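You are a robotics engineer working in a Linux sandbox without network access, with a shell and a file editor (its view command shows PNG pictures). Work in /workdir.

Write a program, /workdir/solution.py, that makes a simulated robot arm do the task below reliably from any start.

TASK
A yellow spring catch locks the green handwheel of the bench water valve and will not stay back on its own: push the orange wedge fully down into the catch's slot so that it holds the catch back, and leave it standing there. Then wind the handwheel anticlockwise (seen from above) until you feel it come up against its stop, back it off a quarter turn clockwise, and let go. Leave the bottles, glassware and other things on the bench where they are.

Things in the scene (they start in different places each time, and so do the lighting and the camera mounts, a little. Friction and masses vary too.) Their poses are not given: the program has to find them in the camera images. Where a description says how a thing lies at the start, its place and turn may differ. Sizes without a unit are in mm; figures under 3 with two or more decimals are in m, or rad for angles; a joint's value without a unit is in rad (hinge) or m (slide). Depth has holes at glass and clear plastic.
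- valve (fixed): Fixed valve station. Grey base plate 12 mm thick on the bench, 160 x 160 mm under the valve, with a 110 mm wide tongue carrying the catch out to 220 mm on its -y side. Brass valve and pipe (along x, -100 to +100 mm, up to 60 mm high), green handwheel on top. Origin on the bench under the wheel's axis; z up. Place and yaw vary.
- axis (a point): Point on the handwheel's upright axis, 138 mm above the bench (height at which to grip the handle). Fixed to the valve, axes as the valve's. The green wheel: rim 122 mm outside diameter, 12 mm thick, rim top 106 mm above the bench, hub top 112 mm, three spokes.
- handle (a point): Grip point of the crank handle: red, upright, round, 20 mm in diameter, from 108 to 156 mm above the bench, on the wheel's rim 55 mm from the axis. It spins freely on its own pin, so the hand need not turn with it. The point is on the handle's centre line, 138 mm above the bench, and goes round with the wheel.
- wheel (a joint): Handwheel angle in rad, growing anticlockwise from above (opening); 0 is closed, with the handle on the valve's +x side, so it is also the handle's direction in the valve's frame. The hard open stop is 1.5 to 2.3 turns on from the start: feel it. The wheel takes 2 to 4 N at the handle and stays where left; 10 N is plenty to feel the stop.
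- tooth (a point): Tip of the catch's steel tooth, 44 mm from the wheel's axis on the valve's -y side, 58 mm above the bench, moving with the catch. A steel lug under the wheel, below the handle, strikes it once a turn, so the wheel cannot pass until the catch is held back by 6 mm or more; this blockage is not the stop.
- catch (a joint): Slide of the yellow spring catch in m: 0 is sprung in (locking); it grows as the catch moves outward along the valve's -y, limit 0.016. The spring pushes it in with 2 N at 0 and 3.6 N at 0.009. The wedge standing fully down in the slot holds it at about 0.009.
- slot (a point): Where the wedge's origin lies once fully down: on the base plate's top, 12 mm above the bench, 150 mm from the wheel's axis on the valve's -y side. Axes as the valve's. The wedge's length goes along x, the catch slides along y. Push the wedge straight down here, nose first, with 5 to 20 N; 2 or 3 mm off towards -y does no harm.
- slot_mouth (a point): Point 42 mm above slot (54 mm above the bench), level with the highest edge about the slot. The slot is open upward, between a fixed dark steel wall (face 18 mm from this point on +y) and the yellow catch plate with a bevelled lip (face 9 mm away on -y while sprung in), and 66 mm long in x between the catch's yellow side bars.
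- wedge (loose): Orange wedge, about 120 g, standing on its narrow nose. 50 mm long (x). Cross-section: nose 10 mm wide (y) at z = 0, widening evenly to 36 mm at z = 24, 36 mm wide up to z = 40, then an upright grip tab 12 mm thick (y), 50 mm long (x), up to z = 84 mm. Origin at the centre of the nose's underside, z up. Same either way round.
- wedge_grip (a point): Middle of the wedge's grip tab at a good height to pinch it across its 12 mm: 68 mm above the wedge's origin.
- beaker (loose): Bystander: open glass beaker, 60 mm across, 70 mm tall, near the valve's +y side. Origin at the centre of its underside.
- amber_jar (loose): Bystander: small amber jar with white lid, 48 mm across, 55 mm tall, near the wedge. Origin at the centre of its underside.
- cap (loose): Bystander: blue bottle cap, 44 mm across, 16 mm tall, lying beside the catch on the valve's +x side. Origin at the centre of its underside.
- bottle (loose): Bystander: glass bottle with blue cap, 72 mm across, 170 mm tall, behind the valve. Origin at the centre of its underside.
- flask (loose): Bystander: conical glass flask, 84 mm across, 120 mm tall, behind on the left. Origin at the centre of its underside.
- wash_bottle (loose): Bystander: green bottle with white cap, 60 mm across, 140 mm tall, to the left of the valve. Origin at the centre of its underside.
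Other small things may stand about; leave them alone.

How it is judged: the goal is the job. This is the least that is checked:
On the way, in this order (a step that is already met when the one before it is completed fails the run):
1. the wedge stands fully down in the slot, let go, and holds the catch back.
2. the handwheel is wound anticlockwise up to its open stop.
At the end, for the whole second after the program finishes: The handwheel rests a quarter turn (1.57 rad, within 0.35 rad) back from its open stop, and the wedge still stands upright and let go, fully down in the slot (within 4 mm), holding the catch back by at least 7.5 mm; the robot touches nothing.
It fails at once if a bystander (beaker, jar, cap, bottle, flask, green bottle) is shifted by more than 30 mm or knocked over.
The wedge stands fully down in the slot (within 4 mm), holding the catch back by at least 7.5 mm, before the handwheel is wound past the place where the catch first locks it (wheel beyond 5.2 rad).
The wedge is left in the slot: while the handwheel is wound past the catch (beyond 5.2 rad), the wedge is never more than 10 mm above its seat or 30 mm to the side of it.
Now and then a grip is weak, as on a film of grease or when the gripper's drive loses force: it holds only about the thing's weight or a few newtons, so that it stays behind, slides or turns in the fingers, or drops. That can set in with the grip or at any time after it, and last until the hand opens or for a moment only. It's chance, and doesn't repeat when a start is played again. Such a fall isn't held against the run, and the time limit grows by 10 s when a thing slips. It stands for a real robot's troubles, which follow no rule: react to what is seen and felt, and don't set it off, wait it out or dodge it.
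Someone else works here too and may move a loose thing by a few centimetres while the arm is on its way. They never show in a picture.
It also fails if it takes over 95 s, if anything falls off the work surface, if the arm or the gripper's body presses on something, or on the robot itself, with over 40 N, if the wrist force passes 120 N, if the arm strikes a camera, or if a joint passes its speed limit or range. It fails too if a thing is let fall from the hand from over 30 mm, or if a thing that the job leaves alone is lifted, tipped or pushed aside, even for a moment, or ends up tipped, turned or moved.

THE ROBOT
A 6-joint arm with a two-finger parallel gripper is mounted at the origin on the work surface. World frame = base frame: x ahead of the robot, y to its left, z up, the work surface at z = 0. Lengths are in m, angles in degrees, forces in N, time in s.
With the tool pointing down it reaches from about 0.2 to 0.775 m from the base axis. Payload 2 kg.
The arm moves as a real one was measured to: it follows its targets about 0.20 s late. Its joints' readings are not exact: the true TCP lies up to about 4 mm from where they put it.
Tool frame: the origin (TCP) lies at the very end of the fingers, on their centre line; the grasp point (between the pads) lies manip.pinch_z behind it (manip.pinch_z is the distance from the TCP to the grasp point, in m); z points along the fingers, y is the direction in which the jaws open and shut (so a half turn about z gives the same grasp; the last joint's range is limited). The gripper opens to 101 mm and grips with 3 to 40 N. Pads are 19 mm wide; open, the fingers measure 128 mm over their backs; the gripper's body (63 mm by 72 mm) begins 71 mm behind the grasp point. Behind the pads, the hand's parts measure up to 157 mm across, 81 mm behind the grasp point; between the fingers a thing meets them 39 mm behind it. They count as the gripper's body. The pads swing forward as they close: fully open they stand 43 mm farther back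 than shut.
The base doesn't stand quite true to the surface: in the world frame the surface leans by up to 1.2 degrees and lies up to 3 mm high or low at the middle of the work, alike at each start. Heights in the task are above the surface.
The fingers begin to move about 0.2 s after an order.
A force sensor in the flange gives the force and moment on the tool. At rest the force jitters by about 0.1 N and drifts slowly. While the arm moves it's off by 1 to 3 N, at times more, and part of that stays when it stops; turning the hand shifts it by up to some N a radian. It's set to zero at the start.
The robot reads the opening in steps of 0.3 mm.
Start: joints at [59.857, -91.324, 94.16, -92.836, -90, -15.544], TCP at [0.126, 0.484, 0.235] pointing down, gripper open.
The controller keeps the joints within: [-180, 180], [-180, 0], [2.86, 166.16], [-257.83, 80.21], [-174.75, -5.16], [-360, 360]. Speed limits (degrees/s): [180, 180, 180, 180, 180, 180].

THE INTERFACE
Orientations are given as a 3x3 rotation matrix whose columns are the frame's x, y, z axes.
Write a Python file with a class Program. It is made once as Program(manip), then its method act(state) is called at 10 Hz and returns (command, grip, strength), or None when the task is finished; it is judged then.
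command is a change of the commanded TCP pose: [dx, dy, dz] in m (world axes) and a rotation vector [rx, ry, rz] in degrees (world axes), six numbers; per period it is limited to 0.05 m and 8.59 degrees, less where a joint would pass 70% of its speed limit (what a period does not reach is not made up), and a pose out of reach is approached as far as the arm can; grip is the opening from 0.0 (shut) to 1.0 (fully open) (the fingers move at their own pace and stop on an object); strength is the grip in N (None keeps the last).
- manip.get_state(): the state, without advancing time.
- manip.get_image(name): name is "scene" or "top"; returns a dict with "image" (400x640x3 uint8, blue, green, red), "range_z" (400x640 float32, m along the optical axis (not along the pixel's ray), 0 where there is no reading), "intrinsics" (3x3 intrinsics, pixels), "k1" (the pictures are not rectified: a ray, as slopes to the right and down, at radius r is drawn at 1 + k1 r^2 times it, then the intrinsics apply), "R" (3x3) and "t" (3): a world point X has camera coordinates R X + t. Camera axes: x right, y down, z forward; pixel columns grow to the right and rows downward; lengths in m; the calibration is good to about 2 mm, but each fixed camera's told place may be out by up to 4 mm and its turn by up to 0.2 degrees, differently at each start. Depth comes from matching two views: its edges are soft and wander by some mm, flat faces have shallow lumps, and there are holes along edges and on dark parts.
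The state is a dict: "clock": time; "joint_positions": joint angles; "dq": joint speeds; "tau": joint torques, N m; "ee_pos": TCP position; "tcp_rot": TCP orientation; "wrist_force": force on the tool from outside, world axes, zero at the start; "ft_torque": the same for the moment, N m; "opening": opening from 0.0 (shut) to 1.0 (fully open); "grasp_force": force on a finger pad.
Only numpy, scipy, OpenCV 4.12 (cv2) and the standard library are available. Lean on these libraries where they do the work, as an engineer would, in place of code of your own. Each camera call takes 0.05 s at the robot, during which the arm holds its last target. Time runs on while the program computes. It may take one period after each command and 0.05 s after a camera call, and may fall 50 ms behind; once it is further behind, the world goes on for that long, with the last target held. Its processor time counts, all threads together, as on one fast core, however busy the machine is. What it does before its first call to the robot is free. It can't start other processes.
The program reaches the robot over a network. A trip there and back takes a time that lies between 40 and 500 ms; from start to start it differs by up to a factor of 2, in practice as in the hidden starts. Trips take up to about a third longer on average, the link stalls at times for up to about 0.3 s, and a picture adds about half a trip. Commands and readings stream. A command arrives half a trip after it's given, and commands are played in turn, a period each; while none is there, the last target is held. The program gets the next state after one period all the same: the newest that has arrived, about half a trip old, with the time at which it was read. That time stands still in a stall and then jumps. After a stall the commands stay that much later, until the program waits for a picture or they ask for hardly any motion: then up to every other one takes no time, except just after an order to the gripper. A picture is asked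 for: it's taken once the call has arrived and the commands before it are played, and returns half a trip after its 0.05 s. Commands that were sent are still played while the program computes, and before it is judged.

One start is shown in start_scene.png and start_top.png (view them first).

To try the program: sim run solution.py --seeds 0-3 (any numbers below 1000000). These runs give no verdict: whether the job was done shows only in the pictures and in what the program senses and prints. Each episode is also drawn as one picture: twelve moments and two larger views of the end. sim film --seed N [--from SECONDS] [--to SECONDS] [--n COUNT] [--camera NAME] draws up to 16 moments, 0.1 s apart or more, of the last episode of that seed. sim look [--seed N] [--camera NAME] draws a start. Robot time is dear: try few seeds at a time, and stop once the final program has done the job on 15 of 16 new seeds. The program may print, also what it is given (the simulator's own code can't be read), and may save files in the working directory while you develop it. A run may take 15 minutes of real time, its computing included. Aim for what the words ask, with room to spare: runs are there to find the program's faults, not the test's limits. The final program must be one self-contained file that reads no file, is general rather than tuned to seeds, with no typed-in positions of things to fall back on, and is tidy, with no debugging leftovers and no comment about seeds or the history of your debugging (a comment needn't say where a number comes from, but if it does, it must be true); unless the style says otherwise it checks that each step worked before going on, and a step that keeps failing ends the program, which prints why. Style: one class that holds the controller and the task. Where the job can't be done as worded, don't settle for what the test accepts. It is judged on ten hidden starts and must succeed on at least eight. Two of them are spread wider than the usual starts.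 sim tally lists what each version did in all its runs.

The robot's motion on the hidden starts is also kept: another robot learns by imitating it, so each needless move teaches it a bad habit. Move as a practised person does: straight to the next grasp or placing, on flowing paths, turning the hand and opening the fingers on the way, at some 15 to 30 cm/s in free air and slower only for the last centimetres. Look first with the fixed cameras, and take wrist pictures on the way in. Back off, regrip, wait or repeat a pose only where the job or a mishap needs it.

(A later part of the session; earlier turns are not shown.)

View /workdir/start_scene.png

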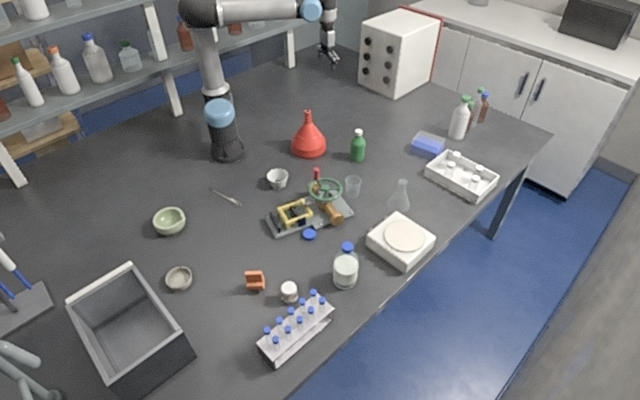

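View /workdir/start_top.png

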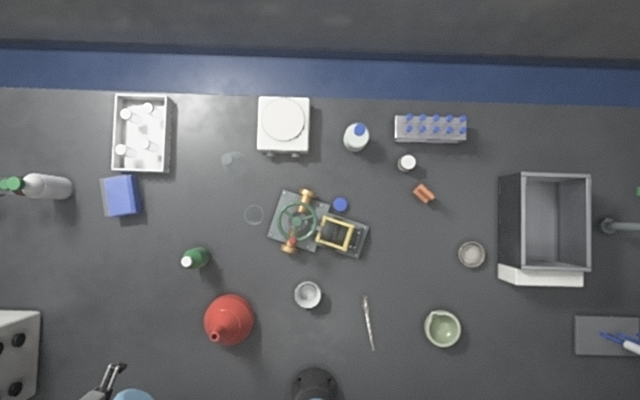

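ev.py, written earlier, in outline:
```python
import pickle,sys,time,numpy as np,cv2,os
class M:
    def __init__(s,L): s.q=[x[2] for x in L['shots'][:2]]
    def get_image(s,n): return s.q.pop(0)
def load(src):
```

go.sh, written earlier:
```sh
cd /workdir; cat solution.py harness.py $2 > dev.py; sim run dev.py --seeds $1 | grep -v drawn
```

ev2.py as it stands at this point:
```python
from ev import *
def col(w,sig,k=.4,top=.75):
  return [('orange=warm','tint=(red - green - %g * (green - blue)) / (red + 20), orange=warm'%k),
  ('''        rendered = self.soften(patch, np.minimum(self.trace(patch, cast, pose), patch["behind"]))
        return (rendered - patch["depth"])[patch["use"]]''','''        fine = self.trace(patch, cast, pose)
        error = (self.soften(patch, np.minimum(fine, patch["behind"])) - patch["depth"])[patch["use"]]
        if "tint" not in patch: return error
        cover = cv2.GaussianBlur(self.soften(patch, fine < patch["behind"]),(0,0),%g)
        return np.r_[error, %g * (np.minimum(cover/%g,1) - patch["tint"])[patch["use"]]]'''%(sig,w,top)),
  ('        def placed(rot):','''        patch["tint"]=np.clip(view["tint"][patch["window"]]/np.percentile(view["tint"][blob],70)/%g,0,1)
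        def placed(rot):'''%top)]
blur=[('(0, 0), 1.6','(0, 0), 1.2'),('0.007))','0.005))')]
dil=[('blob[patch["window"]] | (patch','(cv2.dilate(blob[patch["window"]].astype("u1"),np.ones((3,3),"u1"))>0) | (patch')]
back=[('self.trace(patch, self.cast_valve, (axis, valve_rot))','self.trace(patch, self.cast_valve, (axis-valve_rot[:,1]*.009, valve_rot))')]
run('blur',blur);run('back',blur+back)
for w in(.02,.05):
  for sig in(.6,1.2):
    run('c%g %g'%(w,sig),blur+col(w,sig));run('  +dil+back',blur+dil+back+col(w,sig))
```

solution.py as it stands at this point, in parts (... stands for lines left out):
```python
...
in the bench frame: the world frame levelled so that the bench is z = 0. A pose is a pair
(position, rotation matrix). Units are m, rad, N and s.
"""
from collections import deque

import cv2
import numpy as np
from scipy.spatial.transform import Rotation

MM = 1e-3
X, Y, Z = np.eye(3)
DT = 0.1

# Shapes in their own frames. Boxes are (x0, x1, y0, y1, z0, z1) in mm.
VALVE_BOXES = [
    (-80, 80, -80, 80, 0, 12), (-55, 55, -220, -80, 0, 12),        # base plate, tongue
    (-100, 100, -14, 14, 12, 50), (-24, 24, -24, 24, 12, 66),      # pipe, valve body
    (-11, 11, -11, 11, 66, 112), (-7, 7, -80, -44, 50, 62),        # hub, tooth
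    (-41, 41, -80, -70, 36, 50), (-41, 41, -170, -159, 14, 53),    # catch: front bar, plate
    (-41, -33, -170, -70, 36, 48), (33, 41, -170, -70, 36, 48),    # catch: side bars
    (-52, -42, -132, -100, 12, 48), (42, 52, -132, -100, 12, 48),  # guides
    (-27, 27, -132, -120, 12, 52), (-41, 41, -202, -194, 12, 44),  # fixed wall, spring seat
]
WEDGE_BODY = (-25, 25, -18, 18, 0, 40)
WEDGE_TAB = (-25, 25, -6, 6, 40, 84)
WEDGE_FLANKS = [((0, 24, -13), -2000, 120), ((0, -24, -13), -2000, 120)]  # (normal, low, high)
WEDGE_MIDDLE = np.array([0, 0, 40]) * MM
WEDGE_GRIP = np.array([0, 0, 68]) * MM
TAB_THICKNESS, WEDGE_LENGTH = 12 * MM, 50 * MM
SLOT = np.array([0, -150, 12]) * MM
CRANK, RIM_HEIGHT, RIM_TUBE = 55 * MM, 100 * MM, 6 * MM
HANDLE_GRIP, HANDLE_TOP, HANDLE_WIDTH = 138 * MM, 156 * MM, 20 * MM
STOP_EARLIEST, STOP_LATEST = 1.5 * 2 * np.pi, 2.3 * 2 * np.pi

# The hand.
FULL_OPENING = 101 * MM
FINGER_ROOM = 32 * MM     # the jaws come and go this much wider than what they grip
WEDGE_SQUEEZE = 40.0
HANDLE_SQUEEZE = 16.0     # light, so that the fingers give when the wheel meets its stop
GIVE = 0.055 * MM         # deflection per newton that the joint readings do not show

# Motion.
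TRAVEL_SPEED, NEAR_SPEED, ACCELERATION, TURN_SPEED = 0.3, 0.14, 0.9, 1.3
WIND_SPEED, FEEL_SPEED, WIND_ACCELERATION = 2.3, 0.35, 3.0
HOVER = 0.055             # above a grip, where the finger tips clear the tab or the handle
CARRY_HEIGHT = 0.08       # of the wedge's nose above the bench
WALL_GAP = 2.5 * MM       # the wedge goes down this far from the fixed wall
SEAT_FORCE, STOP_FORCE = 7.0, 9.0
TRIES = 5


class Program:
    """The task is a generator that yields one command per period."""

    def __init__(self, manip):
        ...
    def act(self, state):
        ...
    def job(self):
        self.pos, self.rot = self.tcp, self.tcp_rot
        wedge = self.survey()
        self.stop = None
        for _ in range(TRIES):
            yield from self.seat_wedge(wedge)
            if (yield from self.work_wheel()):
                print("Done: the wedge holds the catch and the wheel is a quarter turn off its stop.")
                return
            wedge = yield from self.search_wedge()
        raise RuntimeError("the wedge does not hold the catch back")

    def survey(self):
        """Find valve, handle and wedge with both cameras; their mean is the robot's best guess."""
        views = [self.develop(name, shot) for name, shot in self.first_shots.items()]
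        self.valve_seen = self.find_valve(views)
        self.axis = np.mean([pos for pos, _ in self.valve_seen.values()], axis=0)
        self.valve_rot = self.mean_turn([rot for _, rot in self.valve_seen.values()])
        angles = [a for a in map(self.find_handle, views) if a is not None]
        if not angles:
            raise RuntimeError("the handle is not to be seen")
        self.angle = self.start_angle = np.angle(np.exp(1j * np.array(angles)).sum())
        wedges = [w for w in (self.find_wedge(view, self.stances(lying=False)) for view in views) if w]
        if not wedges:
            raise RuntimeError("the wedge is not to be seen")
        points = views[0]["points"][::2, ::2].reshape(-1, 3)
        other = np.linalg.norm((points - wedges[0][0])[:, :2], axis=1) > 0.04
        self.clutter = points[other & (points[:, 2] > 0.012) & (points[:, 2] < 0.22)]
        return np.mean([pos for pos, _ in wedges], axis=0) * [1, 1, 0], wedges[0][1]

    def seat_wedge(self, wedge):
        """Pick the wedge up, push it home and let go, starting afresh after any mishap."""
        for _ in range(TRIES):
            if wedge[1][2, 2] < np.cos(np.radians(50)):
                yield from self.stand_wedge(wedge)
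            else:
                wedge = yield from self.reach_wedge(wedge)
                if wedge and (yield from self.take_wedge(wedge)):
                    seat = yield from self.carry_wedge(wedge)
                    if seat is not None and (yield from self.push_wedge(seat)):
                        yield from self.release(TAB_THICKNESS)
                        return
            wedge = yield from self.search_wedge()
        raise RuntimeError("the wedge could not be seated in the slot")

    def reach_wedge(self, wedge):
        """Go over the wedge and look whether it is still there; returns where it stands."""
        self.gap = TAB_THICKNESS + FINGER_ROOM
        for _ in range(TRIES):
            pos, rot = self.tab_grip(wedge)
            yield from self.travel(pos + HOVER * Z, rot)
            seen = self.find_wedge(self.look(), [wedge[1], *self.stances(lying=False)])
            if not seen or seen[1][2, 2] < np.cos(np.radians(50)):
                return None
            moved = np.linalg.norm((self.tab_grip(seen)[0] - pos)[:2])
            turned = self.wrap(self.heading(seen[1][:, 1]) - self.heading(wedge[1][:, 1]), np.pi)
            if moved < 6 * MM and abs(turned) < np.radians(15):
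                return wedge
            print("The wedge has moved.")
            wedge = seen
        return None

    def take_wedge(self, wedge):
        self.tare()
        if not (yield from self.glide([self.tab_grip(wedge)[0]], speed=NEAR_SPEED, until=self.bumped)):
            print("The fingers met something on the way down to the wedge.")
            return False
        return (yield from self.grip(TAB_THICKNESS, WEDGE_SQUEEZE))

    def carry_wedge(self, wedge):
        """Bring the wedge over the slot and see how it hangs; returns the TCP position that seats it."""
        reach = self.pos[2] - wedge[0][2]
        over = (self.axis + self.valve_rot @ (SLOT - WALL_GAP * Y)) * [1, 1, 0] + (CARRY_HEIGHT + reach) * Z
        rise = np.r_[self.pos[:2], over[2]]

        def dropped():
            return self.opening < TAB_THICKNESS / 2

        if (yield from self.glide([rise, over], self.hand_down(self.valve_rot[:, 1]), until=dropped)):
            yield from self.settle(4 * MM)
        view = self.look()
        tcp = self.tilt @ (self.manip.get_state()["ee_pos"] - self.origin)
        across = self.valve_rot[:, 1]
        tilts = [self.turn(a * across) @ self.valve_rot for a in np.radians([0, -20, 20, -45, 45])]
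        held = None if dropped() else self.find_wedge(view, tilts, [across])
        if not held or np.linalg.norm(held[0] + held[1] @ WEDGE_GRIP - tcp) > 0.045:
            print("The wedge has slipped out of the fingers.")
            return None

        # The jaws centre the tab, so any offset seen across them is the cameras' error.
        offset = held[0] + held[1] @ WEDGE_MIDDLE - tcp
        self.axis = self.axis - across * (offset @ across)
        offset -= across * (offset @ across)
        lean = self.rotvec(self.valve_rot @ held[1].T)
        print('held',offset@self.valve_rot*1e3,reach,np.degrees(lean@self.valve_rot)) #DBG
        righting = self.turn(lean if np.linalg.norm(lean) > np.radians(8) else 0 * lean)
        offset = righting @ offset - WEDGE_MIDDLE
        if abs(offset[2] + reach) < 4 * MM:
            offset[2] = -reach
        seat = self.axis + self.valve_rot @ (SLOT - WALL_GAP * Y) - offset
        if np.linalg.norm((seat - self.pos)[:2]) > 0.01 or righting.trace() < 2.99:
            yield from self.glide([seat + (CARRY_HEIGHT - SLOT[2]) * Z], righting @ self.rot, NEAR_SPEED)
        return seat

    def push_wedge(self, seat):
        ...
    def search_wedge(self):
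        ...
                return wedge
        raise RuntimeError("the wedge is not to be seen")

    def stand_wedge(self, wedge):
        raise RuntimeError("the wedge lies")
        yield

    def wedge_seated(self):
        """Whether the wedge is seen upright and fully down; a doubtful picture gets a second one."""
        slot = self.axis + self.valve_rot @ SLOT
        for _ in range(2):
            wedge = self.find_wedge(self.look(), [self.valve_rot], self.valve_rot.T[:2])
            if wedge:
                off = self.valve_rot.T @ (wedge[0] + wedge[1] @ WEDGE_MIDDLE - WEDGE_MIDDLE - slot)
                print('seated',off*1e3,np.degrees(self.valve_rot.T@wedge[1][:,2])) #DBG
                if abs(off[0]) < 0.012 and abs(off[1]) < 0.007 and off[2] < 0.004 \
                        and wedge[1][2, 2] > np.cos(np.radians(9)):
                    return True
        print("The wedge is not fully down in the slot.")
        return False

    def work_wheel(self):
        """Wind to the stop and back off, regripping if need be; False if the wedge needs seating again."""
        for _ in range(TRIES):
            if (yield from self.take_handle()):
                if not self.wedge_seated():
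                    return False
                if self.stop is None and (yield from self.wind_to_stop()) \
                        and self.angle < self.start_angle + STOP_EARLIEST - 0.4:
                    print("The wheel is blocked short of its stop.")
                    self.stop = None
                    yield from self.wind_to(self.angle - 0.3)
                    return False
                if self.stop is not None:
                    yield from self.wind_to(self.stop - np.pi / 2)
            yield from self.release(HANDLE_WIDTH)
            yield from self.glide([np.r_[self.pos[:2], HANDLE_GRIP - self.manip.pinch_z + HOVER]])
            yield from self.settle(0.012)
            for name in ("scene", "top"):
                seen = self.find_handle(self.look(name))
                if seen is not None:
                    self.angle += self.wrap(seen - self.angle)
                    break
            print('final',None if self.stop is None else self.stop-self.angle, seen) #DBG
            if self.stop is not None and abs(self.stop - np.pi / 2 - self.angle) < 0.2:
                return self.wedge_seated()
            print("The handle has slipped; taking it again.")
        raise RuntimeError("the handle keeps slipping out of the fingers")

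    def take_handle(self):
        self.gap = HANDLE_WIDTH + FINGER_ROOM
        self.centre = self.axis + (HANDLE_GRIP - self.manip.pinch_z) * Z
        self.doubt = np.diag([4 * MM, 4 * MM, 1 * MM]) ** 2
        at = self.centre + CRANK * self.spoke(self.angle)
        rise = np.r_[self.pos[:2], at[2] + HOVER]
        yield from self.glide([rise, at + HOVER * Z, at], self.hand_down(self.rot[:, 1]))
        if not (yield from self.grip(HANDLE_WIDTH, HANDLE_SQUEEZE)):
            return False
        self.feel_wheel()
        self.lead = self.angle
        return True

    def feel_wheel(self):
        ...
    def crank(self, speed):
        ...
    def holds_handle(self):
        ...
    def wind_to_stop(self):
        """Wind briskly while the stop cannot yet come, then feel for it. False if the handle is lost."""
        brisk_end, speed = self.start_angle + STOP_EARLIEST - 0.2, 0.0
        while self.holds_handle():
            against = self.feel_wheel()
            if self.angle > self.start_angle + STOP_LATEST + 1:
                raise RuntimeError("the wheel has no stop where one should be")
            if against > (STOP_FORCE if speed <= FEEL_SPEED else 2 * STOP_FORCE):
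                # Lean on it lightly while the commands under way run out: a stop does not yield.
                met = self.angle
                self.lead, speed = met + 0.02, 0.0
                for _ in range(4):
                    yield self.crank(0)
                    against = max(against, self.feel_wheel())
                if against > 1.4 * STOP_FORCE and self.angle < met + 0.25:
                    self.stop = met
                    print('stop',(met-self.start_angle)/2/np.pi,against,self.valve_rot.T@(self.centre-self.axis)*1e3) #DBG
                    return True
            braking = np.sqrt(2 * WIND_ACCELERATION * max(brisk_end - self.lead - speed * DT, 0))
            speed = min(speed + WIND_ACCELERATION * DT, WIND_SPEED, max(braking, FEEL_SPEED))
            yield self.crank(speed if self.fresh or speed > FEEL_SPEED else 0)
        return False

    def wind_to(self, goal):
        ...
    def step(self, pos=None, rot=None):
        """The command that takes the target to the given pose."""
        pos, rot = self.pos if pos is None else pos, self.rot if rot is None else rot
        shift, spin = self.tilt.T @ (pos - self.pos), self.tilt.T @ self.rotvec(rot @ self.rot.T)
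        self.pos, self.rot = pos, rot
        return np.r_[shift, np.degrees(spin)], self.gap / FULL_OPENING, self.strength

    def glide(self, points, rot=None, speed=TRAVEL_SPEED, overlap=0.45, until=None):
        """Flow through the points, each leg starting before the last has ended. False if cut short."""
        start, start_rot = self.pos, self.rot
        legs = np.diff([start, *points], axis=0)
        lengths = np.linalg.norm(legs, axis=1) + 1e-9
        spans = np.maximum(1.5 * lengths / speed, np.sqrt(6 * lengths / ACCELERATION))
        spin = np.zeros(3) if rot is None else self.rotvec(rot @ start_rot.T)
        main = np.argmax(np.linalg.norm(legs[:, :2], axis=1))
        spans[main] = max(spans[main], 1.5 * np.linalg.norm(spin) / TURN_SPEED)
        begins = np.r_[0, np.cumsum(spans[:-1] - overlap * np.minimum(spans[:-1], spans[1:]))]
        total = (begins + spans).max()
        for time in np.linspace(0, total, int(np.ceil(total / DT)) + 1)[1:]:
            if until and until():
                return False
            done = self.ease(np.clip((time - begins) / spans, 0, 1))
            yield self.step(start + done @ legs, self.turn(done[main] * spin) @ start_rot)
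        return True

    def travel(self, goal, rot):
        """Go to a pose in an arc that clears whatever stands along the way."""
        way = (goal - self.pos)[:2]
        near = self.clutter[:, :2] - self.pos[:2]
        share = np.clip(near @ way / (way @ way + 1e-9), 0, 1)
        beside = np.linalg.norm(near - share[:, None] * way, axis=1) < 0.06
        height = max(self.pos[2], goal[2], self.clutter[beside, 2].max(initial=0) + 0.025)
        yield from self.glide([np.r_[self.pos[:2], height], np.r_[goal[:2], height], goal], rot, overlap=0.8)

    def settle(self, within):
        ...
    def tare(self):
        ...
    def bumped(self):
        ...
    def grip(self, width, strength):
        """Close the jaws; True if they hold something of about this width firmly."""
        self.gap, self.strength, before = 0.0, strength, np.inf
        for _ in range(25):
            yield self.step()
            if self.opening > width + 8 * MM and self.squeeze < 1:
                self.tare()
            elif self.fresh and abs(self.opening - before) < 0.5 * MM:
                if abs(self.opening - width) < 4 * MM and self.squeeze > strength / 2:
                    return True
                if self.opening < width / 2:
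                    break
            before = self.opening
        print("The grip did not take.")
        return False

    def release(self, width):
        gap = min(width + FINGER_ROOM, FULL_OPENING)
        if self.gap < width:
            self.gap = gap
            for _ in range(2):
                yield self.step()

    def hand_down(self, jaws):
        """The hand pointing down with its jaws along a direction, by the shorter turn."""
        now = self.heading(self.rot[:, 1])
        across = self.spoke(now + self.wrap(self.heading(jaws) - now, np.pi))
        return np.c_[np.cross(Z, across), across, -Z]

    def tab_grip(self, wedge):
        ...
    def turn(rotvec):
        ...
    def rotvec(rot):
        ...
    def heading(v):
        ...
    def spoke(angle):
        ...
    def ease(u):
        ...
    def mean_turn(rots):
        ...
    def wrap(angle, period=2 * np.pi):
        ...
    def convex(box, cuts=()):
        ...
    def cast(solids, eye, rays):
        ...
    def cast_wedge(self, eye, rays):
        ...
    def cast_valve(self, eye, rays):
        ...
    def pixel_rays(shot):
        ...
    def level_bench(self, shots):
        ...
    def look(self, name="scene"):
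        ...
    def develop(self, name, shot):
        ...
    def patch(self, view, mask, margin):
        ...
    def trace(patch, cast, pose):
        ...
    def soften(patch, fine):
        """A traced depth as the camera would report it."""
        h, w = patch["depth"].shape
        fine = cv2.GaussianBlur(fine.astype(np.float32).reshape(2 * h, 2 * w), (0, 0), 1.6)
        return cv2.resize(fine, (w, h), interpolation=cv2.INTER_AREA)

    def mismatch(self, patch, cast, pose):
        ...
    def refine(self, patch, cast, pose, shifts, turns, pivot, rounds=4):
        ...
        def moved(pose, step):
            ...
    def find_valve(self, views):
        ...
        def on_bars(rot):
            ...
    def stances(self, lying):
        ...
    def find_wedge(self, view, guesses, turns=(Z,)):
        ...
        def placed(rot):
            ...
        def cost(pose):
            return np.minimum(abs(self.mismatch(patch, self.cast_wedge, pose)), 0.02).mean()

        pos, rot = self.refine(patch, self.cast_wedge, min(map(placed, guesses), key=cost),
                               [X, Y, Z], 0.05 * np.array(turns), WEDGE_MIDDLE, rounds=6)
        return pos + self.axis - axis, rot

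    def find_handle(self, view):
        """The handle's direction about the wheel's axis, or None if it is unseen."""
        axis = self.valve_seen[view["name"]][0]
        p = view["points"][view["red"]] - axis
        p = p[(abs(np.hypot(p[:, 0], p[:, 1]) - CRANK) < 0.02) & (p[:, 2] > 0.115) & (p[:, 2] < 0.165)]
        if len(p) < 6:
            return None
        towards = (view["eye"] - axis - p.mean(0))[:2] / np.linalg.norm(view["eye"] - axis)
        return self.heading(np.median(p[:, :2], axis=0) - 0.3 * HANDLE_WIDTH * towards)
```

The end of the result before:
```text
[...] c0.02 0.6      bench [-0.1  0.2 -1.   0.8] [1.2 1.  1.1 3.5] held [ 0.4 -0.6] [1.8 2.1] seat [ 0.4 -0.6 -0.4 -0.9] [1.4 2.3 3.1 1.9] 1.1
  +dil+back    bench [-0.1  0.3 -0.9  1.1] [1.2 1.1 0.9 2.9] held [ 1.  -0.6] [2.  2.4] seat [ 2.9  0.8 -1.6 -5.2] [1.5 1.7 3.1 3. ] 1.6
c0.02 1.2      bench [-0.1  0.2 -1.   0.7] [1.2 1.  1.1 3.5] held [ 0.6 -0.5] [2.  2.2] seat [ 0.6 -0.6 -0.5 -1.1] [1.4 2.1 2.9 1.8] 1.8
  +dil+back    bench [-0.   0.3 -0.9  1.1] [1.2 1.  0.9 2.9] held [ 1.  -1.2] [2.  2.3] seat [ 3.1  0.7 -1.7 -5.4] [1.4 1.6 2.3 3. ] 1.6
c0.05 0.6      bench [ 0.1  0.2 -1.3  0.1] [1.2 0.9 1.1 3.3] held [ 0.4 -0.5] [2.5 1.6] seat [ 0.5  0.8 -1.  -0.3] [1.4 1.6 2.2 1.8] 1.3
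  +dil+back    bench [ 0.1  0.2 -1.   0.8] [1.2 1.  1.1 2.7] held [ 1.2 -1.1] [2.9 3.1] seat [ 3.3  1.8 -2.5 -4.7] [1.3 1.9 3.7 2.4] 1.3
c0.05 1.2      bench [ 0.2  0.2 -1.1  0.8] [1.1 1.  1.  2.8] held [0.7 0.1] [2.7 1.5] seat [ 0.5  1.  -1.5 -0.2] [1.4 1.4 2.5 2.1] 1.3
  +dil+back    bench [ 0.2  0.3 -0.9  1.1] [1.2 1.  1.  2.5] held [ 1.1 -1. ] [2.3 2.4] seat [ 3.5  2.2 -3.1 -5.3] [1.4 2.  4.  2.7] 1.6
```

```bash
cd /workdir; cat > pad.py <<'E'
import pickle,sys,numpy as np
np.set_printoptions(precision=1,suppress=True,linewidth=200)
for k in map(int,sys.argv[1:]):
    L=pickle.load(open('logs/l%03d.pkl'%k,'rb'));A,R=L['valve']['top'];r=L['rows'];out=[]
    w=[x for x in r if 'wind_to' in x['phase']]
    if not w: continue
    n=len([x for x in w if 'stop' in x['phase']])
    for part in(w[:n-6],w[n+3:]):
        F=np.array([x['st']['wrist_force']@R for x in part]);M=np.array([x['st']['ft_torque'][2] for x in part])
        if len(F)>4: out.append(np.linalg.lstsq(np.c_[F[:,:2],np.ones(len(F))],M,rcond=None)[0][1]*1e3)
    c=[x['st']['grasp_force'] for x in r if 'carry' in x['phase'] or 'push' in x['phase']]
    print(k,'x offset',np.array(out),'min squeeze',round(min(c),1),round(min(x['st']['grasp_force'] for x in w),1),'max z in first move',round(max(x['pos'][2] for x in r[:40]),3),'start z',round(r[0]['tcp'][2],3))
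E
python3 pad.py $(seq 2 13); cat > fk.py <<'E'
import numpy as np,pickle
from ev import cache
for L,s,w in cache[:4]:
    c=s.clutter;c=c[(c[:,0]>.15)&(c[:,0]<.45)&(c[:,1]>.1)&(c[:,1]<.36)];print(c[np.argsort(c[:,2])[-1]]*1e3,len(s.clutter))
st=L['rows'][0]['st'];T=np.eye(4)
for q,d,a,al in zip(np.radians(st['joint_positions']),[.1625,0,0,.1333,.0997,.0996],[0,-.425,-.3922,0,0,0],[np.pi/2,0,0,np.pi/2,-np.pi/2,0]):
    c,s=np.cos(q),np.sin(q);T=T@np.array([[c,-s*np.cos(al),s*np.sin(al),a*c],[s,c*np.cos(al),-c*np.sin(al),a*s],[0,np.sin(al),np.cos(al),d],[0,0,0,1]])
print(T[:3,3]*1e3,st['ee_pos']*1e3)
E
python3 fk.py
```

```text
2 x offset [3.1 4.2] min squeeze 35.0 14.9 max z in first move 0.222 start z 0.222
3 x offset [-6.3 -4.1] min squeeze 35.7 15.2 max z in first move 0.239 start z 0.218
4 x offset [-3.8 -3.5] min squeeze 34.4 15.3 max z in first move 0.237 start z 0.221
5 x offset [-1.8  0.3] min squeeze 35.5 15.2 max z in first move 0.242 start z 0.224
6 x offset [-1.   2.4] min squeeze 35.3 15.3 max z in first move 0.221 start z 0.221
7 x offset [-2.  -1.4] min squeeze 34.2 14.4 max z in first move 0.241 start z 0.223
8 x offset [2.6 2.7] min squeeze 35.2 14.8 max z in first move 0.222 start z 0.222
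9 x offset [ 0.5 -0.4] min squeeze 35.2 15.4 max z in first move 0.237 start z 0.222
10 x offset [-5.9 -5. ] min squeeze 36.3 15.8 max z in first move 0.225 start z 0.225
11 x offset [-3.1 -3.2] min squeeze 34.6 15.5 max z in first move 0.219 start z 0.219
12 x offset [-7.3 -8.7] min squeeze 34.3 15.8 max z in first move 0.24 start z 0.224
13 x offset [-0.3  5.7] min squeeze 35.7 15.0 max z in first move 0.244 start z 0.224
[230.1 277.6 182.3] 7553
[226.9 264.1 189.2] 7744
[236.8 270.1 189.4] 7457
[232.  262.1 188.4] 8052
[-126.5 -483.4  468.4] [126.  483.9 235. ]
```

```bash
cd /workdir; cat > hand.py <<'E'
from ev import *
ims=[]
for k,(L,s,w) in enumerate(cache):
    r=L['rows'];n,i,f=L['shots'][-3];v=s.develop(n,f);R=s.valve_rot
    q=(v['points'][v['depth']>0]-r[i]['tcp']+s.axis-s.valve_seen['scene'][0])@R*1e3;q=q[(abs(q[:,:2])<90).all(1)&(q[:,2]>0)&(q[:,2]<260)]
    if k<6:
        im=np.zeros((900,330,3),'u1')
        for p in q:
            c=cv2.applyColorMap(np.array([[min(255,p[2])]],'u1'),cv2.COLORMAP_TURBO)[0,0].tolist()
            if 88<p[2]<150:cv2.circle(im,(int(165+p[0]*2),int(770-p[1]*2)),1,c,-1)
            cv2.circle(im,(int(165+p[k%2]*2),int(600-p[2]*2.2)),1,c,-1)
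        cv2.rectangle(im,(165-63,770-72),(165+63,770+72),(255,255,255),1)
        for z in range(0,260,20):cv2.putText(im,str(z),(0,int(600-z*2.2)),0,.4,(255,255,255))
        ims.append(im)
    z=[]
    for n,i,f in L['shots'][:2]:
        p=s.develop(n,f)['points'].reshape(-1,3);p=p[(np.hypot(p[:,0]-.232,p[:,1]-.27)<.04)&(p[:,2]<.26)];z.append(np.sort(p[:,2])[-3:]*1e3)
    print(z)
cv2.imwrite('v.png',np.hstack(ims))
E
python3 hand.py
```

View /workdir/v.png

```text
[array([185.1, 185.3, 187.7], dtype=float32), array([187.5, 188.9, 189.9], dtype=float32)]
[array([188.3, 189. , 189.2], dtype=float32), array([188. , 188.9, 193.4], dtype=float32)]
[array([188.4, 188.8, 189.4], dtype=float32), array([188.6, 188.9, 189.1], dtype=float32)]
[array([186.6, 188.4, 189.6], dtype=float32), array([185.8, 186.7, 187.4], dtype=float32)]
[array([185.5, 186.5, 187.7], dtype=float32), array([189.9, 190.1, 192.4], dtype=float32)]
[array([187. , 187.5, 188.3], dtype=float32), array([187.5, 187.7, 188.5], dtype=float32)]
[array([187.4, 187.8, 189.1], dtype=float32), array([184.7, 184.9, 186. ], dtype=float32)]
[array([187.5, 187.8, 190.5], dtype=float32), array([189.1, 189.4, 189.6], dtype=float32)]
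[array([188. , 188.1, 188.2], dtype=float32), array([185.5, 186.3, 186.8], dtype=float32)]
[array([184.7, 185.1, 186.7], dtype=float32), array([186.3, 186.6, 187.7], dtype=float32)]
[array([187.7, 188.9, 189.1], dtype=float32), array([190.4, 192.3, 192.4], dtype=float32)]
[array([187.3, 188.6, 189.1], dtype=float32), array([186.1, 187.1, 188.5], dtype=float32)]
```

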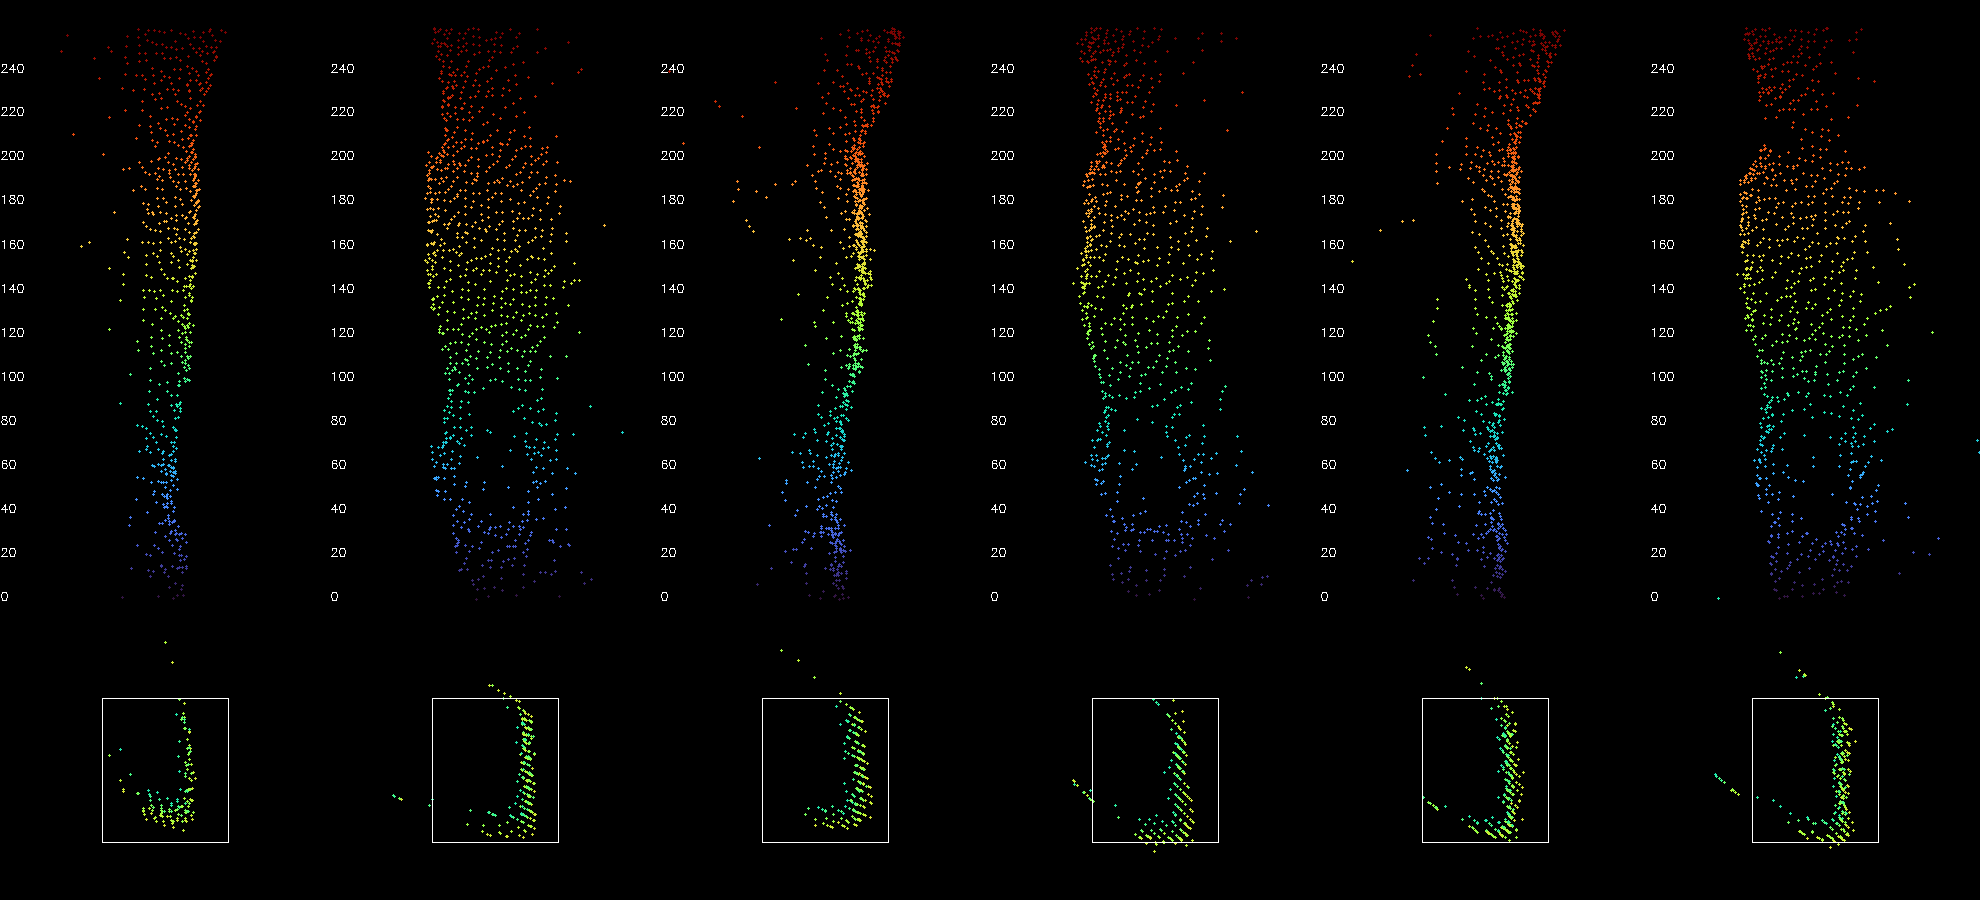

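```bash
cd /workdir; cat > hand2.py <<'E'
from ev import *
tq=[3.1,-6.3,-3.8,-1.8,-1,-2,2.6,.5,-5.9,-3.1,-7.3,-.3];A=[]
for k,(L,s,w) in enumerate(cache):
    r=L['rows'];R=s.valve_rot;o=[]
    for j,di in((3,1),(-3,0)):
        n,i,f=L['shots'][j];v=s.develop(n,f)
        q=(v['points'][v['depth']>0]-r[i+di]['tcp']+s.axis-s.valve_seen['scene'][0])@R*1e3
        m=(abs(q[:,0])<35)&(abs(q[:,1])<20)&(q[:,2]>115)&(q[:,2]<185);o+=[np.median(q[m,0]),m.sum()]
    c=s.clutter;c=c[(c[:,2]>.195)&(c[:,0]>.1)&(c[:,0]<.5)&(abs(c[:,1])<.55)]
    print(k,np.array(o),tq[k],o[0]+tq[k],o[2]+tq[k],(c*1e3)[:3].tolist() and c[:2]*1e3);A.append([o[0]+tq[k],o[2]+tq[k]])
print(np.mean(A,0),np.std(A,0),np.std(tq))
E
python3 hand2.py
```

```text
0 [13.6 91.  13.  82. ] 3.1 16.68840484142494 16.131315436899932 []
1 [ 19.5 194.   17.  173. ] -6.3 13.222599671462579 10.701115214461915 [[120.5 543.7 214.4]]
2 [ 20.1 187.   18.1 173. ] -3.8 16.278707729021946 14.267279280215224 [[123.4 540.4 212. ]]
3 [ 18.4 168.   15.7 125. ] -1.8 16.560725452684927 13.880397530555445 [[116.  536.2 216.9]]
4 [ 15.7 204.   14.6 165. ] -1 14.724129164490408 13.611870074577828 []
5 [ 19.7 194.   16.4 156. ] -2 17.675740514796246 14.413608385613387 [[162.3 517.  207.9]
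 [155.3 530.2 202. ]]
6 [ 16.  198.   13.5 160. ] 2.6 18.60041515820674 16.083022715137265 []
7 [ 18.4 174.   15.2 143. ] 0.5 18.871404309086493 15.707892378804337 [[156.9 509.6 211.8]
 [103.9 547.3 197.7]]
8 [ 20.4 138.   19.8 104. ] -5.9 14.54252884234099 13.86914084157844 []
9 [ 20.5 133.   18.7 111. ] -3.1 17.356901163186635 15.561476949308615 []
10 [ 20.  222.   15.4 174. ] -7.3 12.676884499870287 8.114180367578513 [[154.8 538.2 205.3]]
11 [ 15.2 225.   14.7 184. ] -0.3 14.860793693971162 14.37859334733244 [[122.2 535.3 219.4]]
[16.  13.9] [1.9 2.2] 3.2074024623604
```

```bash
cd /workdir; python3 - <<'E'
p=open('solution.py').read()
def sub(a,b):
    global p
    assert p.count(a)==1,(p.count(a),a); p=p.replace(a,b)
def between(a,b,new):
    global p
    i=p.index(a);j=p.index(b,i);p=p[:i]+new+p[j:]
sub('(0, 0), 1.6','(0, 0), 1.2');sub('0.007))','0.005))')
sub('from scipy.spatial.transform','from scipy.spatial import cKDTree\nfrom scipy.spatial.transform')
sub('WALL_GAP = 2.5 * MM ','WALL_GAP = 3 * MM   ')
sub('GIVE = 0.055','HOUSING_FACE = 16 * MM    # from the centre line to the flat side of the housing\nWRIST_BACK = 0.333        # from the TCP back to the wrist\'s pivot\nGIVE = 0.055')
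sub('''HANDLE_SQUEEZE = 16.0     # light, so that the fingers give when the wheel meets its stop''','''LIGHT_SQUEEZE = 16.0      # lets the fingers give when what they hold meets something hard''')
sub('HANDLE_WIDTH, HANDLE_SQUEEZE','HANDLE_WIDTH, LIGHT_SQUEEZE')
sub('TAB_THICKNESS, WEDGE_LENGTH = 12 * MM, 50 * MM\n','TAB_THICKNESS, WEDGE_LENGTH = 12 * MM, 50 * MM\nSIDE_RESTS = np.radians([-15, 0, 28])  # slope of a wedge lying on its tab, its side or its flank\n')
sub('''        other = np.linalg.norm((points - wedges[0][0])[:, :2], axis=1) > 0.04
        self.clutter = points[other & (points[:, 2] > 0.012) & (points[:, 2] < 0.22)]
''','''        keep = (points[:, 2] > 0.012) & (points[:, 2] < 0.22)
        for place, radius in ((wedges[0][0], 0.045), (self.tcp, 0.1)):
            keep &= np.linalg.norm((points - place)[:, :2], axis=1) > radius
        self.clutter = points[keep]
''')
between('    def seat_wedge','    def reach_wedge','''    def seat_wedge(self, wedge):
        """Pick the wedge up, push it home and let go, starting afresh after any mishap."""
        for _ in range(TRIES):
            if self.fallen(wedge):
                yield from self.stand_wedge(wedge)
            else:
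                wedge = yield from self.reach_wedge(wedge)
                if wedge and (yield from self.take_wedge(wedge)) and (yield from self.insert_wedge(wedge)):
                    yield from self.release()
                    return
            wedge = yield from self.search_wedge()
        raise RuntimeError("the wedge could not be seated in the slot")

    @staticmethod
    def fallen(wedge):
        return wedge[1][2, 2] < np.cos(np.radians(45))

''')
sub("if not seen or seen[1][2, 2] < np.cos(np.radians(50)):","if not seen or self.fallen(seen):")
sub("[wedge[1], *self.stances(lying=False)])","[wedge[1], *self.stances(lying=False)], np.eye(3))")
between('    def carry_wedge','    def wedge_seated','''    def dropped(self):
        return self.opening < TAB_THICKNESS / 2

    def insert_wedge(self, wedge):
        """Carry the held wedge to the slot and push it home; False if it slips out of the fingers."""
        hang = self.pos[2] - wedge[0][2]
        for _ in range(3):
            over = (self.axis + self.valve_rot @ (SLOT - WALL_GAP * Y)) * [1, 1, 0] + (CARRY_HEIGHT + hang) * Z
            height = max(over[2], self.tallest_towards(over) + hang + 0.02)
            way = [np.r_[self.pos[:2], height], np.r_[over[:2], height], over]
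            if (yield from self.glide(way, self.hand_down(self.valve_rot[:, 1]), until=self.dropped)):
                yield from self.settle(4 * MM)
            if not self.dropped():
                seat = yield from self.aim_wedge(hang)
                if (yield from self.push_wedge(seat)):
                    return True
            if self.dropped():
                print("The wedge has slipped out of the fingers.")
                return False
            print("The wedge did not go home.")
        raise RuntimeError("the wedge does not go into the slot")

    def aim_wedge(self, hang):
        """See hand, wedge and slot in one picture; returns the TCP position at which the wedge is seated."""
        view = self.look()
        tcp = self.tilt @ (self.manip.get_state()["ee_pos"] - self.origin)
        along, across = self.valve_rot.T[:2]
        self.axis = self.axis - along * self.housing_error(view, tcp, along, across)
        leans = [self.turn(a * across) @ self.valve_rot for a in np.radians([0, -20, 20, -45, 45])]
        held = self.find_wedge(view, leans, [across])
        offset, lean = -hang * Z, np.zeros(3)
        if held and np.linalg.norm(held[0] + held[1] @ WEDGE_GRIP - tcp) < 0.05:
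            middle = held[0] + held[1] @ WEDGE_MIDDLE - tcp
            print('held',middle@self.valve_rot*1e3,np.degrees(self.rotvec(self.valve_rot @ held[1].T)@across)) #DBG
            # The jaws centre the tab, so an offset seen across them is an error of camera or arm.
            error = across * (middle @ across)
            self.axis = self.axis - error
            if held[1][2, 2] < np.cos(np.radians(8)):
                lean = self.rotvec(self.valve_rot @ held[1].T)
            offset = self.turn(lean) @ (middle - error) - WEDGE_MIDDLE
            # Unless it has slid, the grasp height is known better than the camera sees it.
            offset[2] = -hang if abs(offset[2] + hang) < 7 * MM else offset[2] - 2 * MM
        seat = self.axis + self.valve_rot @ (SLOT - WALL_GAP * Y) - offset
        if np.linalg.norm((seat - self.pos)[:2]) > 0.013 or lean.any():
            yield from self.glide([seat + (CARRY_HEIGHT - SLOT[2]) * Z], self.turn(lean) @ self.rot, NEAR_SPEED)
        return seat

    def push_wedge(self, seat):
        """Lower the wedge, yielding sideways to the wall, until the base plate bears the push."""
        self.tare()
        across, speed, pressed = self.valve_rot[:, 1], 0.0, 0
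        for _ in range(90):
            up, side = self.force[2], self.force @ across
            pressed += up > SEAT_FORCE
            if self.dropped() or pressed > 15 or self.tcp[2] < seat[2] - 0.018:
                break
            if up > SEAT_FORCE and self.tcp[2] < seat[2] + 5 * MM and side > -0.4 * up:
                print('push',(self.tcp-seat)*1e3,self.force@self.valve_rot) #DBG
                yield self.step(np.r_[self.pos[:2], self.tcp[2] - 0.2 * MM])
                return True
            if not self.fresh:
                yield self.step()
                continue
            seat = seat + across * np.clip(side - np.clip(side, -2, 7), -8, 8) * 0.05 * MM
            speed = min(speed + 0.03, 0.08, max(3.2 * (self.pos[2] - seat[2] - MM), CREEP_SPEED))
            pace = np.clip((12 - up) / 8, -0.5, 1)
            down = DT * pace * (speed if pace > 0 else CREEP_SPEED)
            yield self.step(self.pos + (seat - self.pos) * [0.6, 0.6, 0] - down * Z)
        return False

    def search_wedge(self):
        """After a mishap: let go, draw the hand clear and find the wedge however it lies."""
        yield from self.release()
        clear = np.r_[self.pos[:2], max(self.pos[2], HANDLE_TOP + 0.02)]
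        yield from self.glide([self.pos - 0.04 * self.rot[:, 2], clear], self.hand_down(self.rot[:, 1]),
                              turning_leg=1)
        yield from self.settle(4 * MM)
        for name in ("scene", "top"):
            wedge = self.find_wedge(self.look(name), self.stances(lying=True), np.eye(3))
            if wedge:
                print('found',wedge[0]*1e3,wedge[1]) #DBG
                return wedge
        raise RuntimeError("the wedge is not to be seen")

    def stand_wedge(self, wedge):
        """Take the fallen wedge with a slanting hand, turn it upright and stand it on a free spot."""
        print("The wedge has fallen over; standing it up.")
        width, pick, place = self.plan_standing(wedge)
        self.gap = width + FINGER_ROOM
        before = pick[0] - 0.06 * pick[1][:, 2]
        yield from self.travel(before + 0.02 * Z, pick[1])
        yield from self.glide([before, pick[0] - 0.015 * pick[1][:, 2]], speed=NEAR_SPEED)
        self.tare()
        if not (yield from self.glide([pick[0]], speed=0.03, until=self.bumped)):
            yield self.step(self.tcp + 2 * MM * Z)
        if not (yield from self.grip(width, LIGHT_SQUEEZE)):
            return
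        way = [np.r_[self.pos[:2], 0.15], np.r_[place[0][:2], 0.15], place[0] + 6 * MM * Z]
        if not (yield from self.glide(way, place[1], turning_leg=1, until=self.dropped)):
            return
        yield from self.settle(1.5 * MM)
        self.tare()
        while self.force[2] < 3 and self.pos[2] > place[0][2] - 0.012:
            yield self.step(self.pos - 1.5 * CREEP_SPEED * DT * Z)
        yield self.step(np.r_[self.pos[:2], self.tcp[2]])

    def plan_standing(self, wedge):
        """Grip width and the hand's poses for picking and placing, within reach and clear of other things."""
        pos, rot = wedge
        middle, on_side = pos + rot @ WEDGE_MIDDLE, abs(rot[2, 1]) > abs(rot[2, 0])
        slope = np.arcsin(rot[2, 2])
        if middle[2] < 0.033:
            slope = SIDE_RESTS[abs(SIDE_RESTS - slope).argmin()] if on_side else 0.0
            middle[2] = 0.018 * np.cos(slope) + 0.016 * max(np.sin(slope), 0) if on_side else WEDGE_LENGTH / 2
        jaws = np.cross(self.spoke(self.heading(rot[:, 2])), Z)
        lengthways = self.turn(slope * jaws) @ np.cross(Z, jaws)
        upper = np.cross(jaws, lengthways)
        tip = -0.014 * lengthways - 0.007 * upper if on_side else 0.014 * lengthways
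        width = WEDGE_LENGTH if on_side else TAB_THICKNESS
        righting = self.turn((np.pi / 2 - slope) * jaws)
        things = cKDTree(np.vstack([self.clutter, self.clutter * [1, 1, 0.5]]))

        def room(pose):
            """Clearance of the hand in a pose; negative where the wrist is out of reach."""
            fingers = np.array([[0, side * (width / 2 + 0.022), -back] for side in (-1, 1) for back in (0, 0.03)])
            body = -Z * np.arange(0.08, 0.36, 0.04)[:, None]
            gaps = things.query(pose[0] + np.vstack([fingers, body]) @ pose[1].T)[0]
            wrist = np.hypot(*(pose[0] - WRIST_BACK * pose[1][:, 2])[:2])
            return min(gaps[:4].min() - 0.012, gaps[4:].min() - 0.05, wrist - 0.27, 0.74 - wrist, 0.02)

        plans = []
        for slant in np.radians([45, 35, 55, 25]):
            inward = -upper * np.cos(slant) - lengthways * np.sin(slant)
            across = jaws * np.sign(jaws @ self.rot[:, 1] + 1e-9)
            pick = middle + tip, np.c_[np.cross(across, inward), across, inward]
            for shift in 0.07 * np.mgrid[-1:2, -1:2, 0:1].reshape(3, -1).T:
                spot = (middle + shift) * [1, 1, 0] + WEDGE_MIDDLE
                shared = min(room(pick), things.query(spot - 0.02 * Z)[0] - 0.05, 0.68 - np.hypot(*spot[:2]))
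                for yaw in np.radians([0, -45, 45, -90, 90]):
                    spin = self.turn(yaw * Z) @ righting
                    place = spot + spin @ tip, spin @ pick[1]
                    effort = abs(yaw) + 4 * abs(slant - np.pi / 4) + 10 * np.linalg.norm(shift)
                    plans.append((min(shared, room(place)), effort, pick, place))
        clearance, _, pick, place = max(plans, key=lambda plan: plan[0] - MM * plan[1])
        print('plan',clearance,_,on_side,np.degrees(slope),pick[0],pick[1][:,2],place[0],place[1][:,2]) #DBG
        if clearance < 0:
            raise RuntimeError("the fallen wedge cannot be reached without touching other things")
        return width, pick, place

''')
sub('off[2] < 0.004 \\\n                        and wedge[1][2, 2] > np.cos(np.radians(9))','off[2] < 0.003 \\\n                        and wedge[1][2, 2] > np.cos(np.radians(11))')
between('    def work_wheel','    def take_handle','''    def work_wheel(self):
        """Wind to the stop and back off, regripping if need be; False if the wedge needs seating again."""
        checked = False
        for _ in range(TRIES):
            if (yield from self.take_handle()):
                if not checked and not self.wedge_seated():
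                    return False
                checked = True
                if self.stop is None and (yield from self.wind_to_stop()) and self.stop is None:
                    print("The catch still blocks the wheel.")
                    yield from self.wind_to(self.angle - 0.3)
                    return False
                if self.stop is not None:
                    yield from self.wind_to(self.stop - np.pi / 2)
            yield from self.release()
            yield from self.glide([np.r_[self.pos[:2], HANDLE_GRIP - self.manip.pinch_z + HOVER]])
            yield from self.settle(0.012)
            for name in ("scene", "top"):
                seen = self.find_handle(self.look(name))
                if seen is not None:
                    self.angle += self.wrap(seen - self.angle)
                    break
            print('final',None if self.stop is None else self.stop-self.angle, seen) #DBG
            if self.stop is not None and abs(self.stop - np.pi / 2 - self.angle) < 0.2:
                return True
            print("The handle has slipped; taking it again.")
        raise RuntimeError("the handle keeps slipping out of the fingers")

''')
sub('''                print("Done: the wedge holds the catch and the wheel is a quarter turn off its stop.")
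''','''                if self.wedge_seated():
                    print("Done: the wedge holds the catch and the wheel is a quarter turn off its stop.")
''')
sub('''"""Wind briskly while the stop cannot yet come, then feel for it. False if the handle is lost."""''','''"""Wind briskly while the stop cannot yet come, then feel for it; False if the handle is lost.

        Sets self.stop, unless what blocks the wheel is the catch's tooth.
        """''')
sub('''                    self.stop = met
''','''                    at_tooth = self.spoke(met) @ self.valve_rot[:, 1] < -0.75
                    if not (at_tooth and met < brisk_end - 0.2):
                        self.stop = met
''')
sub('SEAT_FORCE, STOP_FORCE','CREEP_SPEED = 4 * MM\nSEAT_FORCE, STOP_FORCE')
sub('overlap=0.45, until=None):','overlap=0.45, turning_leg=None, until=None):')
sub('main = np.argmax(np.linalg.norm(legs[:, :2], axis=1))','main = np.argmax(np.linalg.norm(legs[:, :2], axis=1)) if turning_leg is None else turning_leg')
between('    def travel','    def tare','''    def tallest_towards(self, goal):
        way = (goal - self.pos)[:2]
        near = self.clutter[:, :2] - self.pos[:2]
        share = np.clip(near @ way / (way @ way + 1e-9), 0, 1)
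        beside = np.linalg.norm(near - share[:, None] * way, axis=1) < 0.05
        return self.clutter[beside, 2].max(initial=0)

    def travel(self, goal, rot):
        """Go to a pose in an arc that clears whatever stands along the way."""
        height = max(self.pos[2], goal[2], self.tallest_towards(goal) + 0.03)
        way = [np.r_[self.pos[:2], height], np.r_[goal[:2], height], goal]
        yield from self.glide(way, rot, overlap=0.8, turning_leg=1)

    def settle(self, within):
        """Let the lagging arm arrive; if the controller has cut the motion short, make up the rest."""
        for _ in range(2):
            for _ in range(15):
                if np.linalg.norm(self.tcp - self.pos) < within:
                    return
                yield self.step()
            pos, rot = self.pos, self.rot
            self.pos, self.rot = self.tcp, self.tcp_rot
            yield from self.glide([pos], rot, NEAR_SPEED)
        raise RuntimeError("the arm does not get to where it is sent")

''')
between('    def release','    def hand_down','''    def release(self):
        if self.gap == 0:
            self.gap = self.width + FINGER_ROOM
            for _ in range(2):
                yield self.step()

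''')
sub('self.gap, self.strength, before = 0.0, strength, np.inf','self.gap, self.width, self.strength, before = 0.0, width, strength, np.inf')
sub('    def find_handle','''    def housing_error(self, view, tcp, along, across):
        """How far off, along the pads, the camera sees the upright hand's housing."""
        side = np.sign((view["eye"] - tcp) @ along)
        shift = self.axis - self.valve_seen[view["name"]][0] - tcp
        frame = np.array([side * along, across, Z])
        q = cv2.transform(view["points"], np.c_[frame, frame @ shift]).reshape(-1, 3)
        face = q[(abs(q[:, 0]) < 0.035) & (abs(q[:, 1]) < 0.02) & (abs(q[:, 2] - 0.15) < 0.035), 0]
        print('face',len(face),np.median(face)) #DBG
        return side * np.clip(np.median(face) - HOUSING_FACE, -7 * MM, 7 * MM) if len(face) > 50 else 0.0

    def find_handle''')
open('solution.py','w').write(p)
E
cat > f_drop.py <<'E'

_H=Program
class Program(_H):
    """test: open the fingers part-way through the first carry"""
    n=0
    def act(s,st):
        r=super().act(st)
        if r is not None and 'insert_wedge/glide' in s.phase():
            s.n+=1
            if 6<=s.n<=7: return r[0],0.3,r[2]
        return r
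E
bash go.sh 1-2 f_drop.py; ls pics
```

```text
seed 1: ran (37.8 s, 0.13 s of it while the program computed)
  peaks (forces smoothed over 0.04 s; joint_speed as a share of its limit): {'wrist_N': 28.04, 'joint_speed': 0.43}
  printed:
    /workdir/logs/l014.pkl
    The wedge has slipped out of the fingers.
    found [ 402.9893 -345.1571   -1.2342] [[-0.014  -0.9986 -0.0515]
     [ 0.999  -0.0161  0.0406]
     [-0.0414 -0.0509  0.9978]]
    face 83 0.015331692
    held [-7.614   5.7206 -9.3538] 1.0667141744646793
    push [-0.0443  0.4577 -1.4098] [-2.6345  3.934   8.5583]
    seated [-0.4247 -0.5052 -1.5458] [ 1.2889  1.275  57.2671]
    stop 1.8816358198924115 25.754838400932197 [ -1.3495  -2.4666 123.7862]
    final 1.5912939157195982 0.30591549559973746
    seated [-0.5242 -3.9493 -2.3216] [-0.7051  7.554  56.7913]
    Done: the wedge holds the catch and the wheel is a quarter turn off its stop.
seed 2: ran (43.04 s, 0.23 s of it while the program computed)
  peaks (forces smoothed over 0.04 s; joint_speed as a share of its limit): {'wrist_N': 26.49, 'joint_speed': 0.69}
  printed:
    /workdir/logs/l015.pkl
    The wedge has slipped out of the fingers.
    found [ 524.902  -227.5782    4.9795] [[-0.9478 -0.0297 -0.3173]
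     [-0.2618 -0.4952  0.8284]
     [-0.1818  0.8683  0.4616]]
    The wedge has fallen over; standing it up.
    plan 0.02 2.1835298641951804 True 28.0 [ 0.5155 -0.2029  0.0107] [ 0.0436 -0.1138 -0.9925] [ 0.5151 -0.258   0.026 ] [ 0.3337  0.7481 -0.5736]
    found [ 541.4332 -270.9849   21.7774] [[-0.0185 -0.3758 -0.9265]
     [-0.0197 -0.9264  0.3761]
     [-0.9996  0.0252  0.0097]]
    The wedge has fallen over; standing it up.
    plan 0.02 1.4853981633974485 False 0.0 [ 0.4914 -0.2507  0.025 ] [ 0.6552 -0.266  -0.7071] [ 0.4344 -0.2559  0.054 ] [-0.2752  0.6514 -0.7071]
    The grip did not take.
    found [ 502.8346 -311.1618   13.0815] [[ 0.0467 -0.8462  0.5308]
     [-0.2034  0.5122  0.8344]
     [-0.978  -0.1469 -0.1482]]
    The wedge has fallen over; standing it up.
    plan 0.02 1.3962634015954636 False 0.0 [ 0.5316 -0.266   0.025 ] [-0.2268 -0.3566 -0.9063] [ 0.5241 -0.2778  0.054 ] [ 0.4865  0.7647 -0.4226]
    found [ 546.8757 -297.7083    3.9981] [[ 0.316   0.4369 -0.8422]
     [-0.9457  0.2158 -0.2429]
     [ 0.0756  0.8732  0.4814]]
    The wedge has fallen over; standing it up.
    plan 0.02 0.7000000000000001 True 28.0 [ 0.5219 -0.3049  0.0107] [ 0.2809  0.081  -0.9563] [ 0.4365 -0.3094  0.026 ] [-0.6794 -0.1959 -0.7071]
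    found [ 447.4217 -299.6823   -3.464 ] [[-0.2379 -0.9708  0.0293]
     [ 0.971  -0.2384 -0.0155]
     [ 0.022   0.0248  0.9995]]
    Giving up: the wedge could not be seated in the slot
2 run
film_11_0.png
film_13_0.png
film_13_1.png
film_17_0.png
film_17_1.png
film_17_2.png
film_17_3.png
film_25_10.png
film_25_11.png
film_25_4.png
film_25_5.png
film_25_6.png
film_25_7.png
film_25_8.png
film_25_9.png
film_27_1.png
film_27_2.png
part_0_0.png
```

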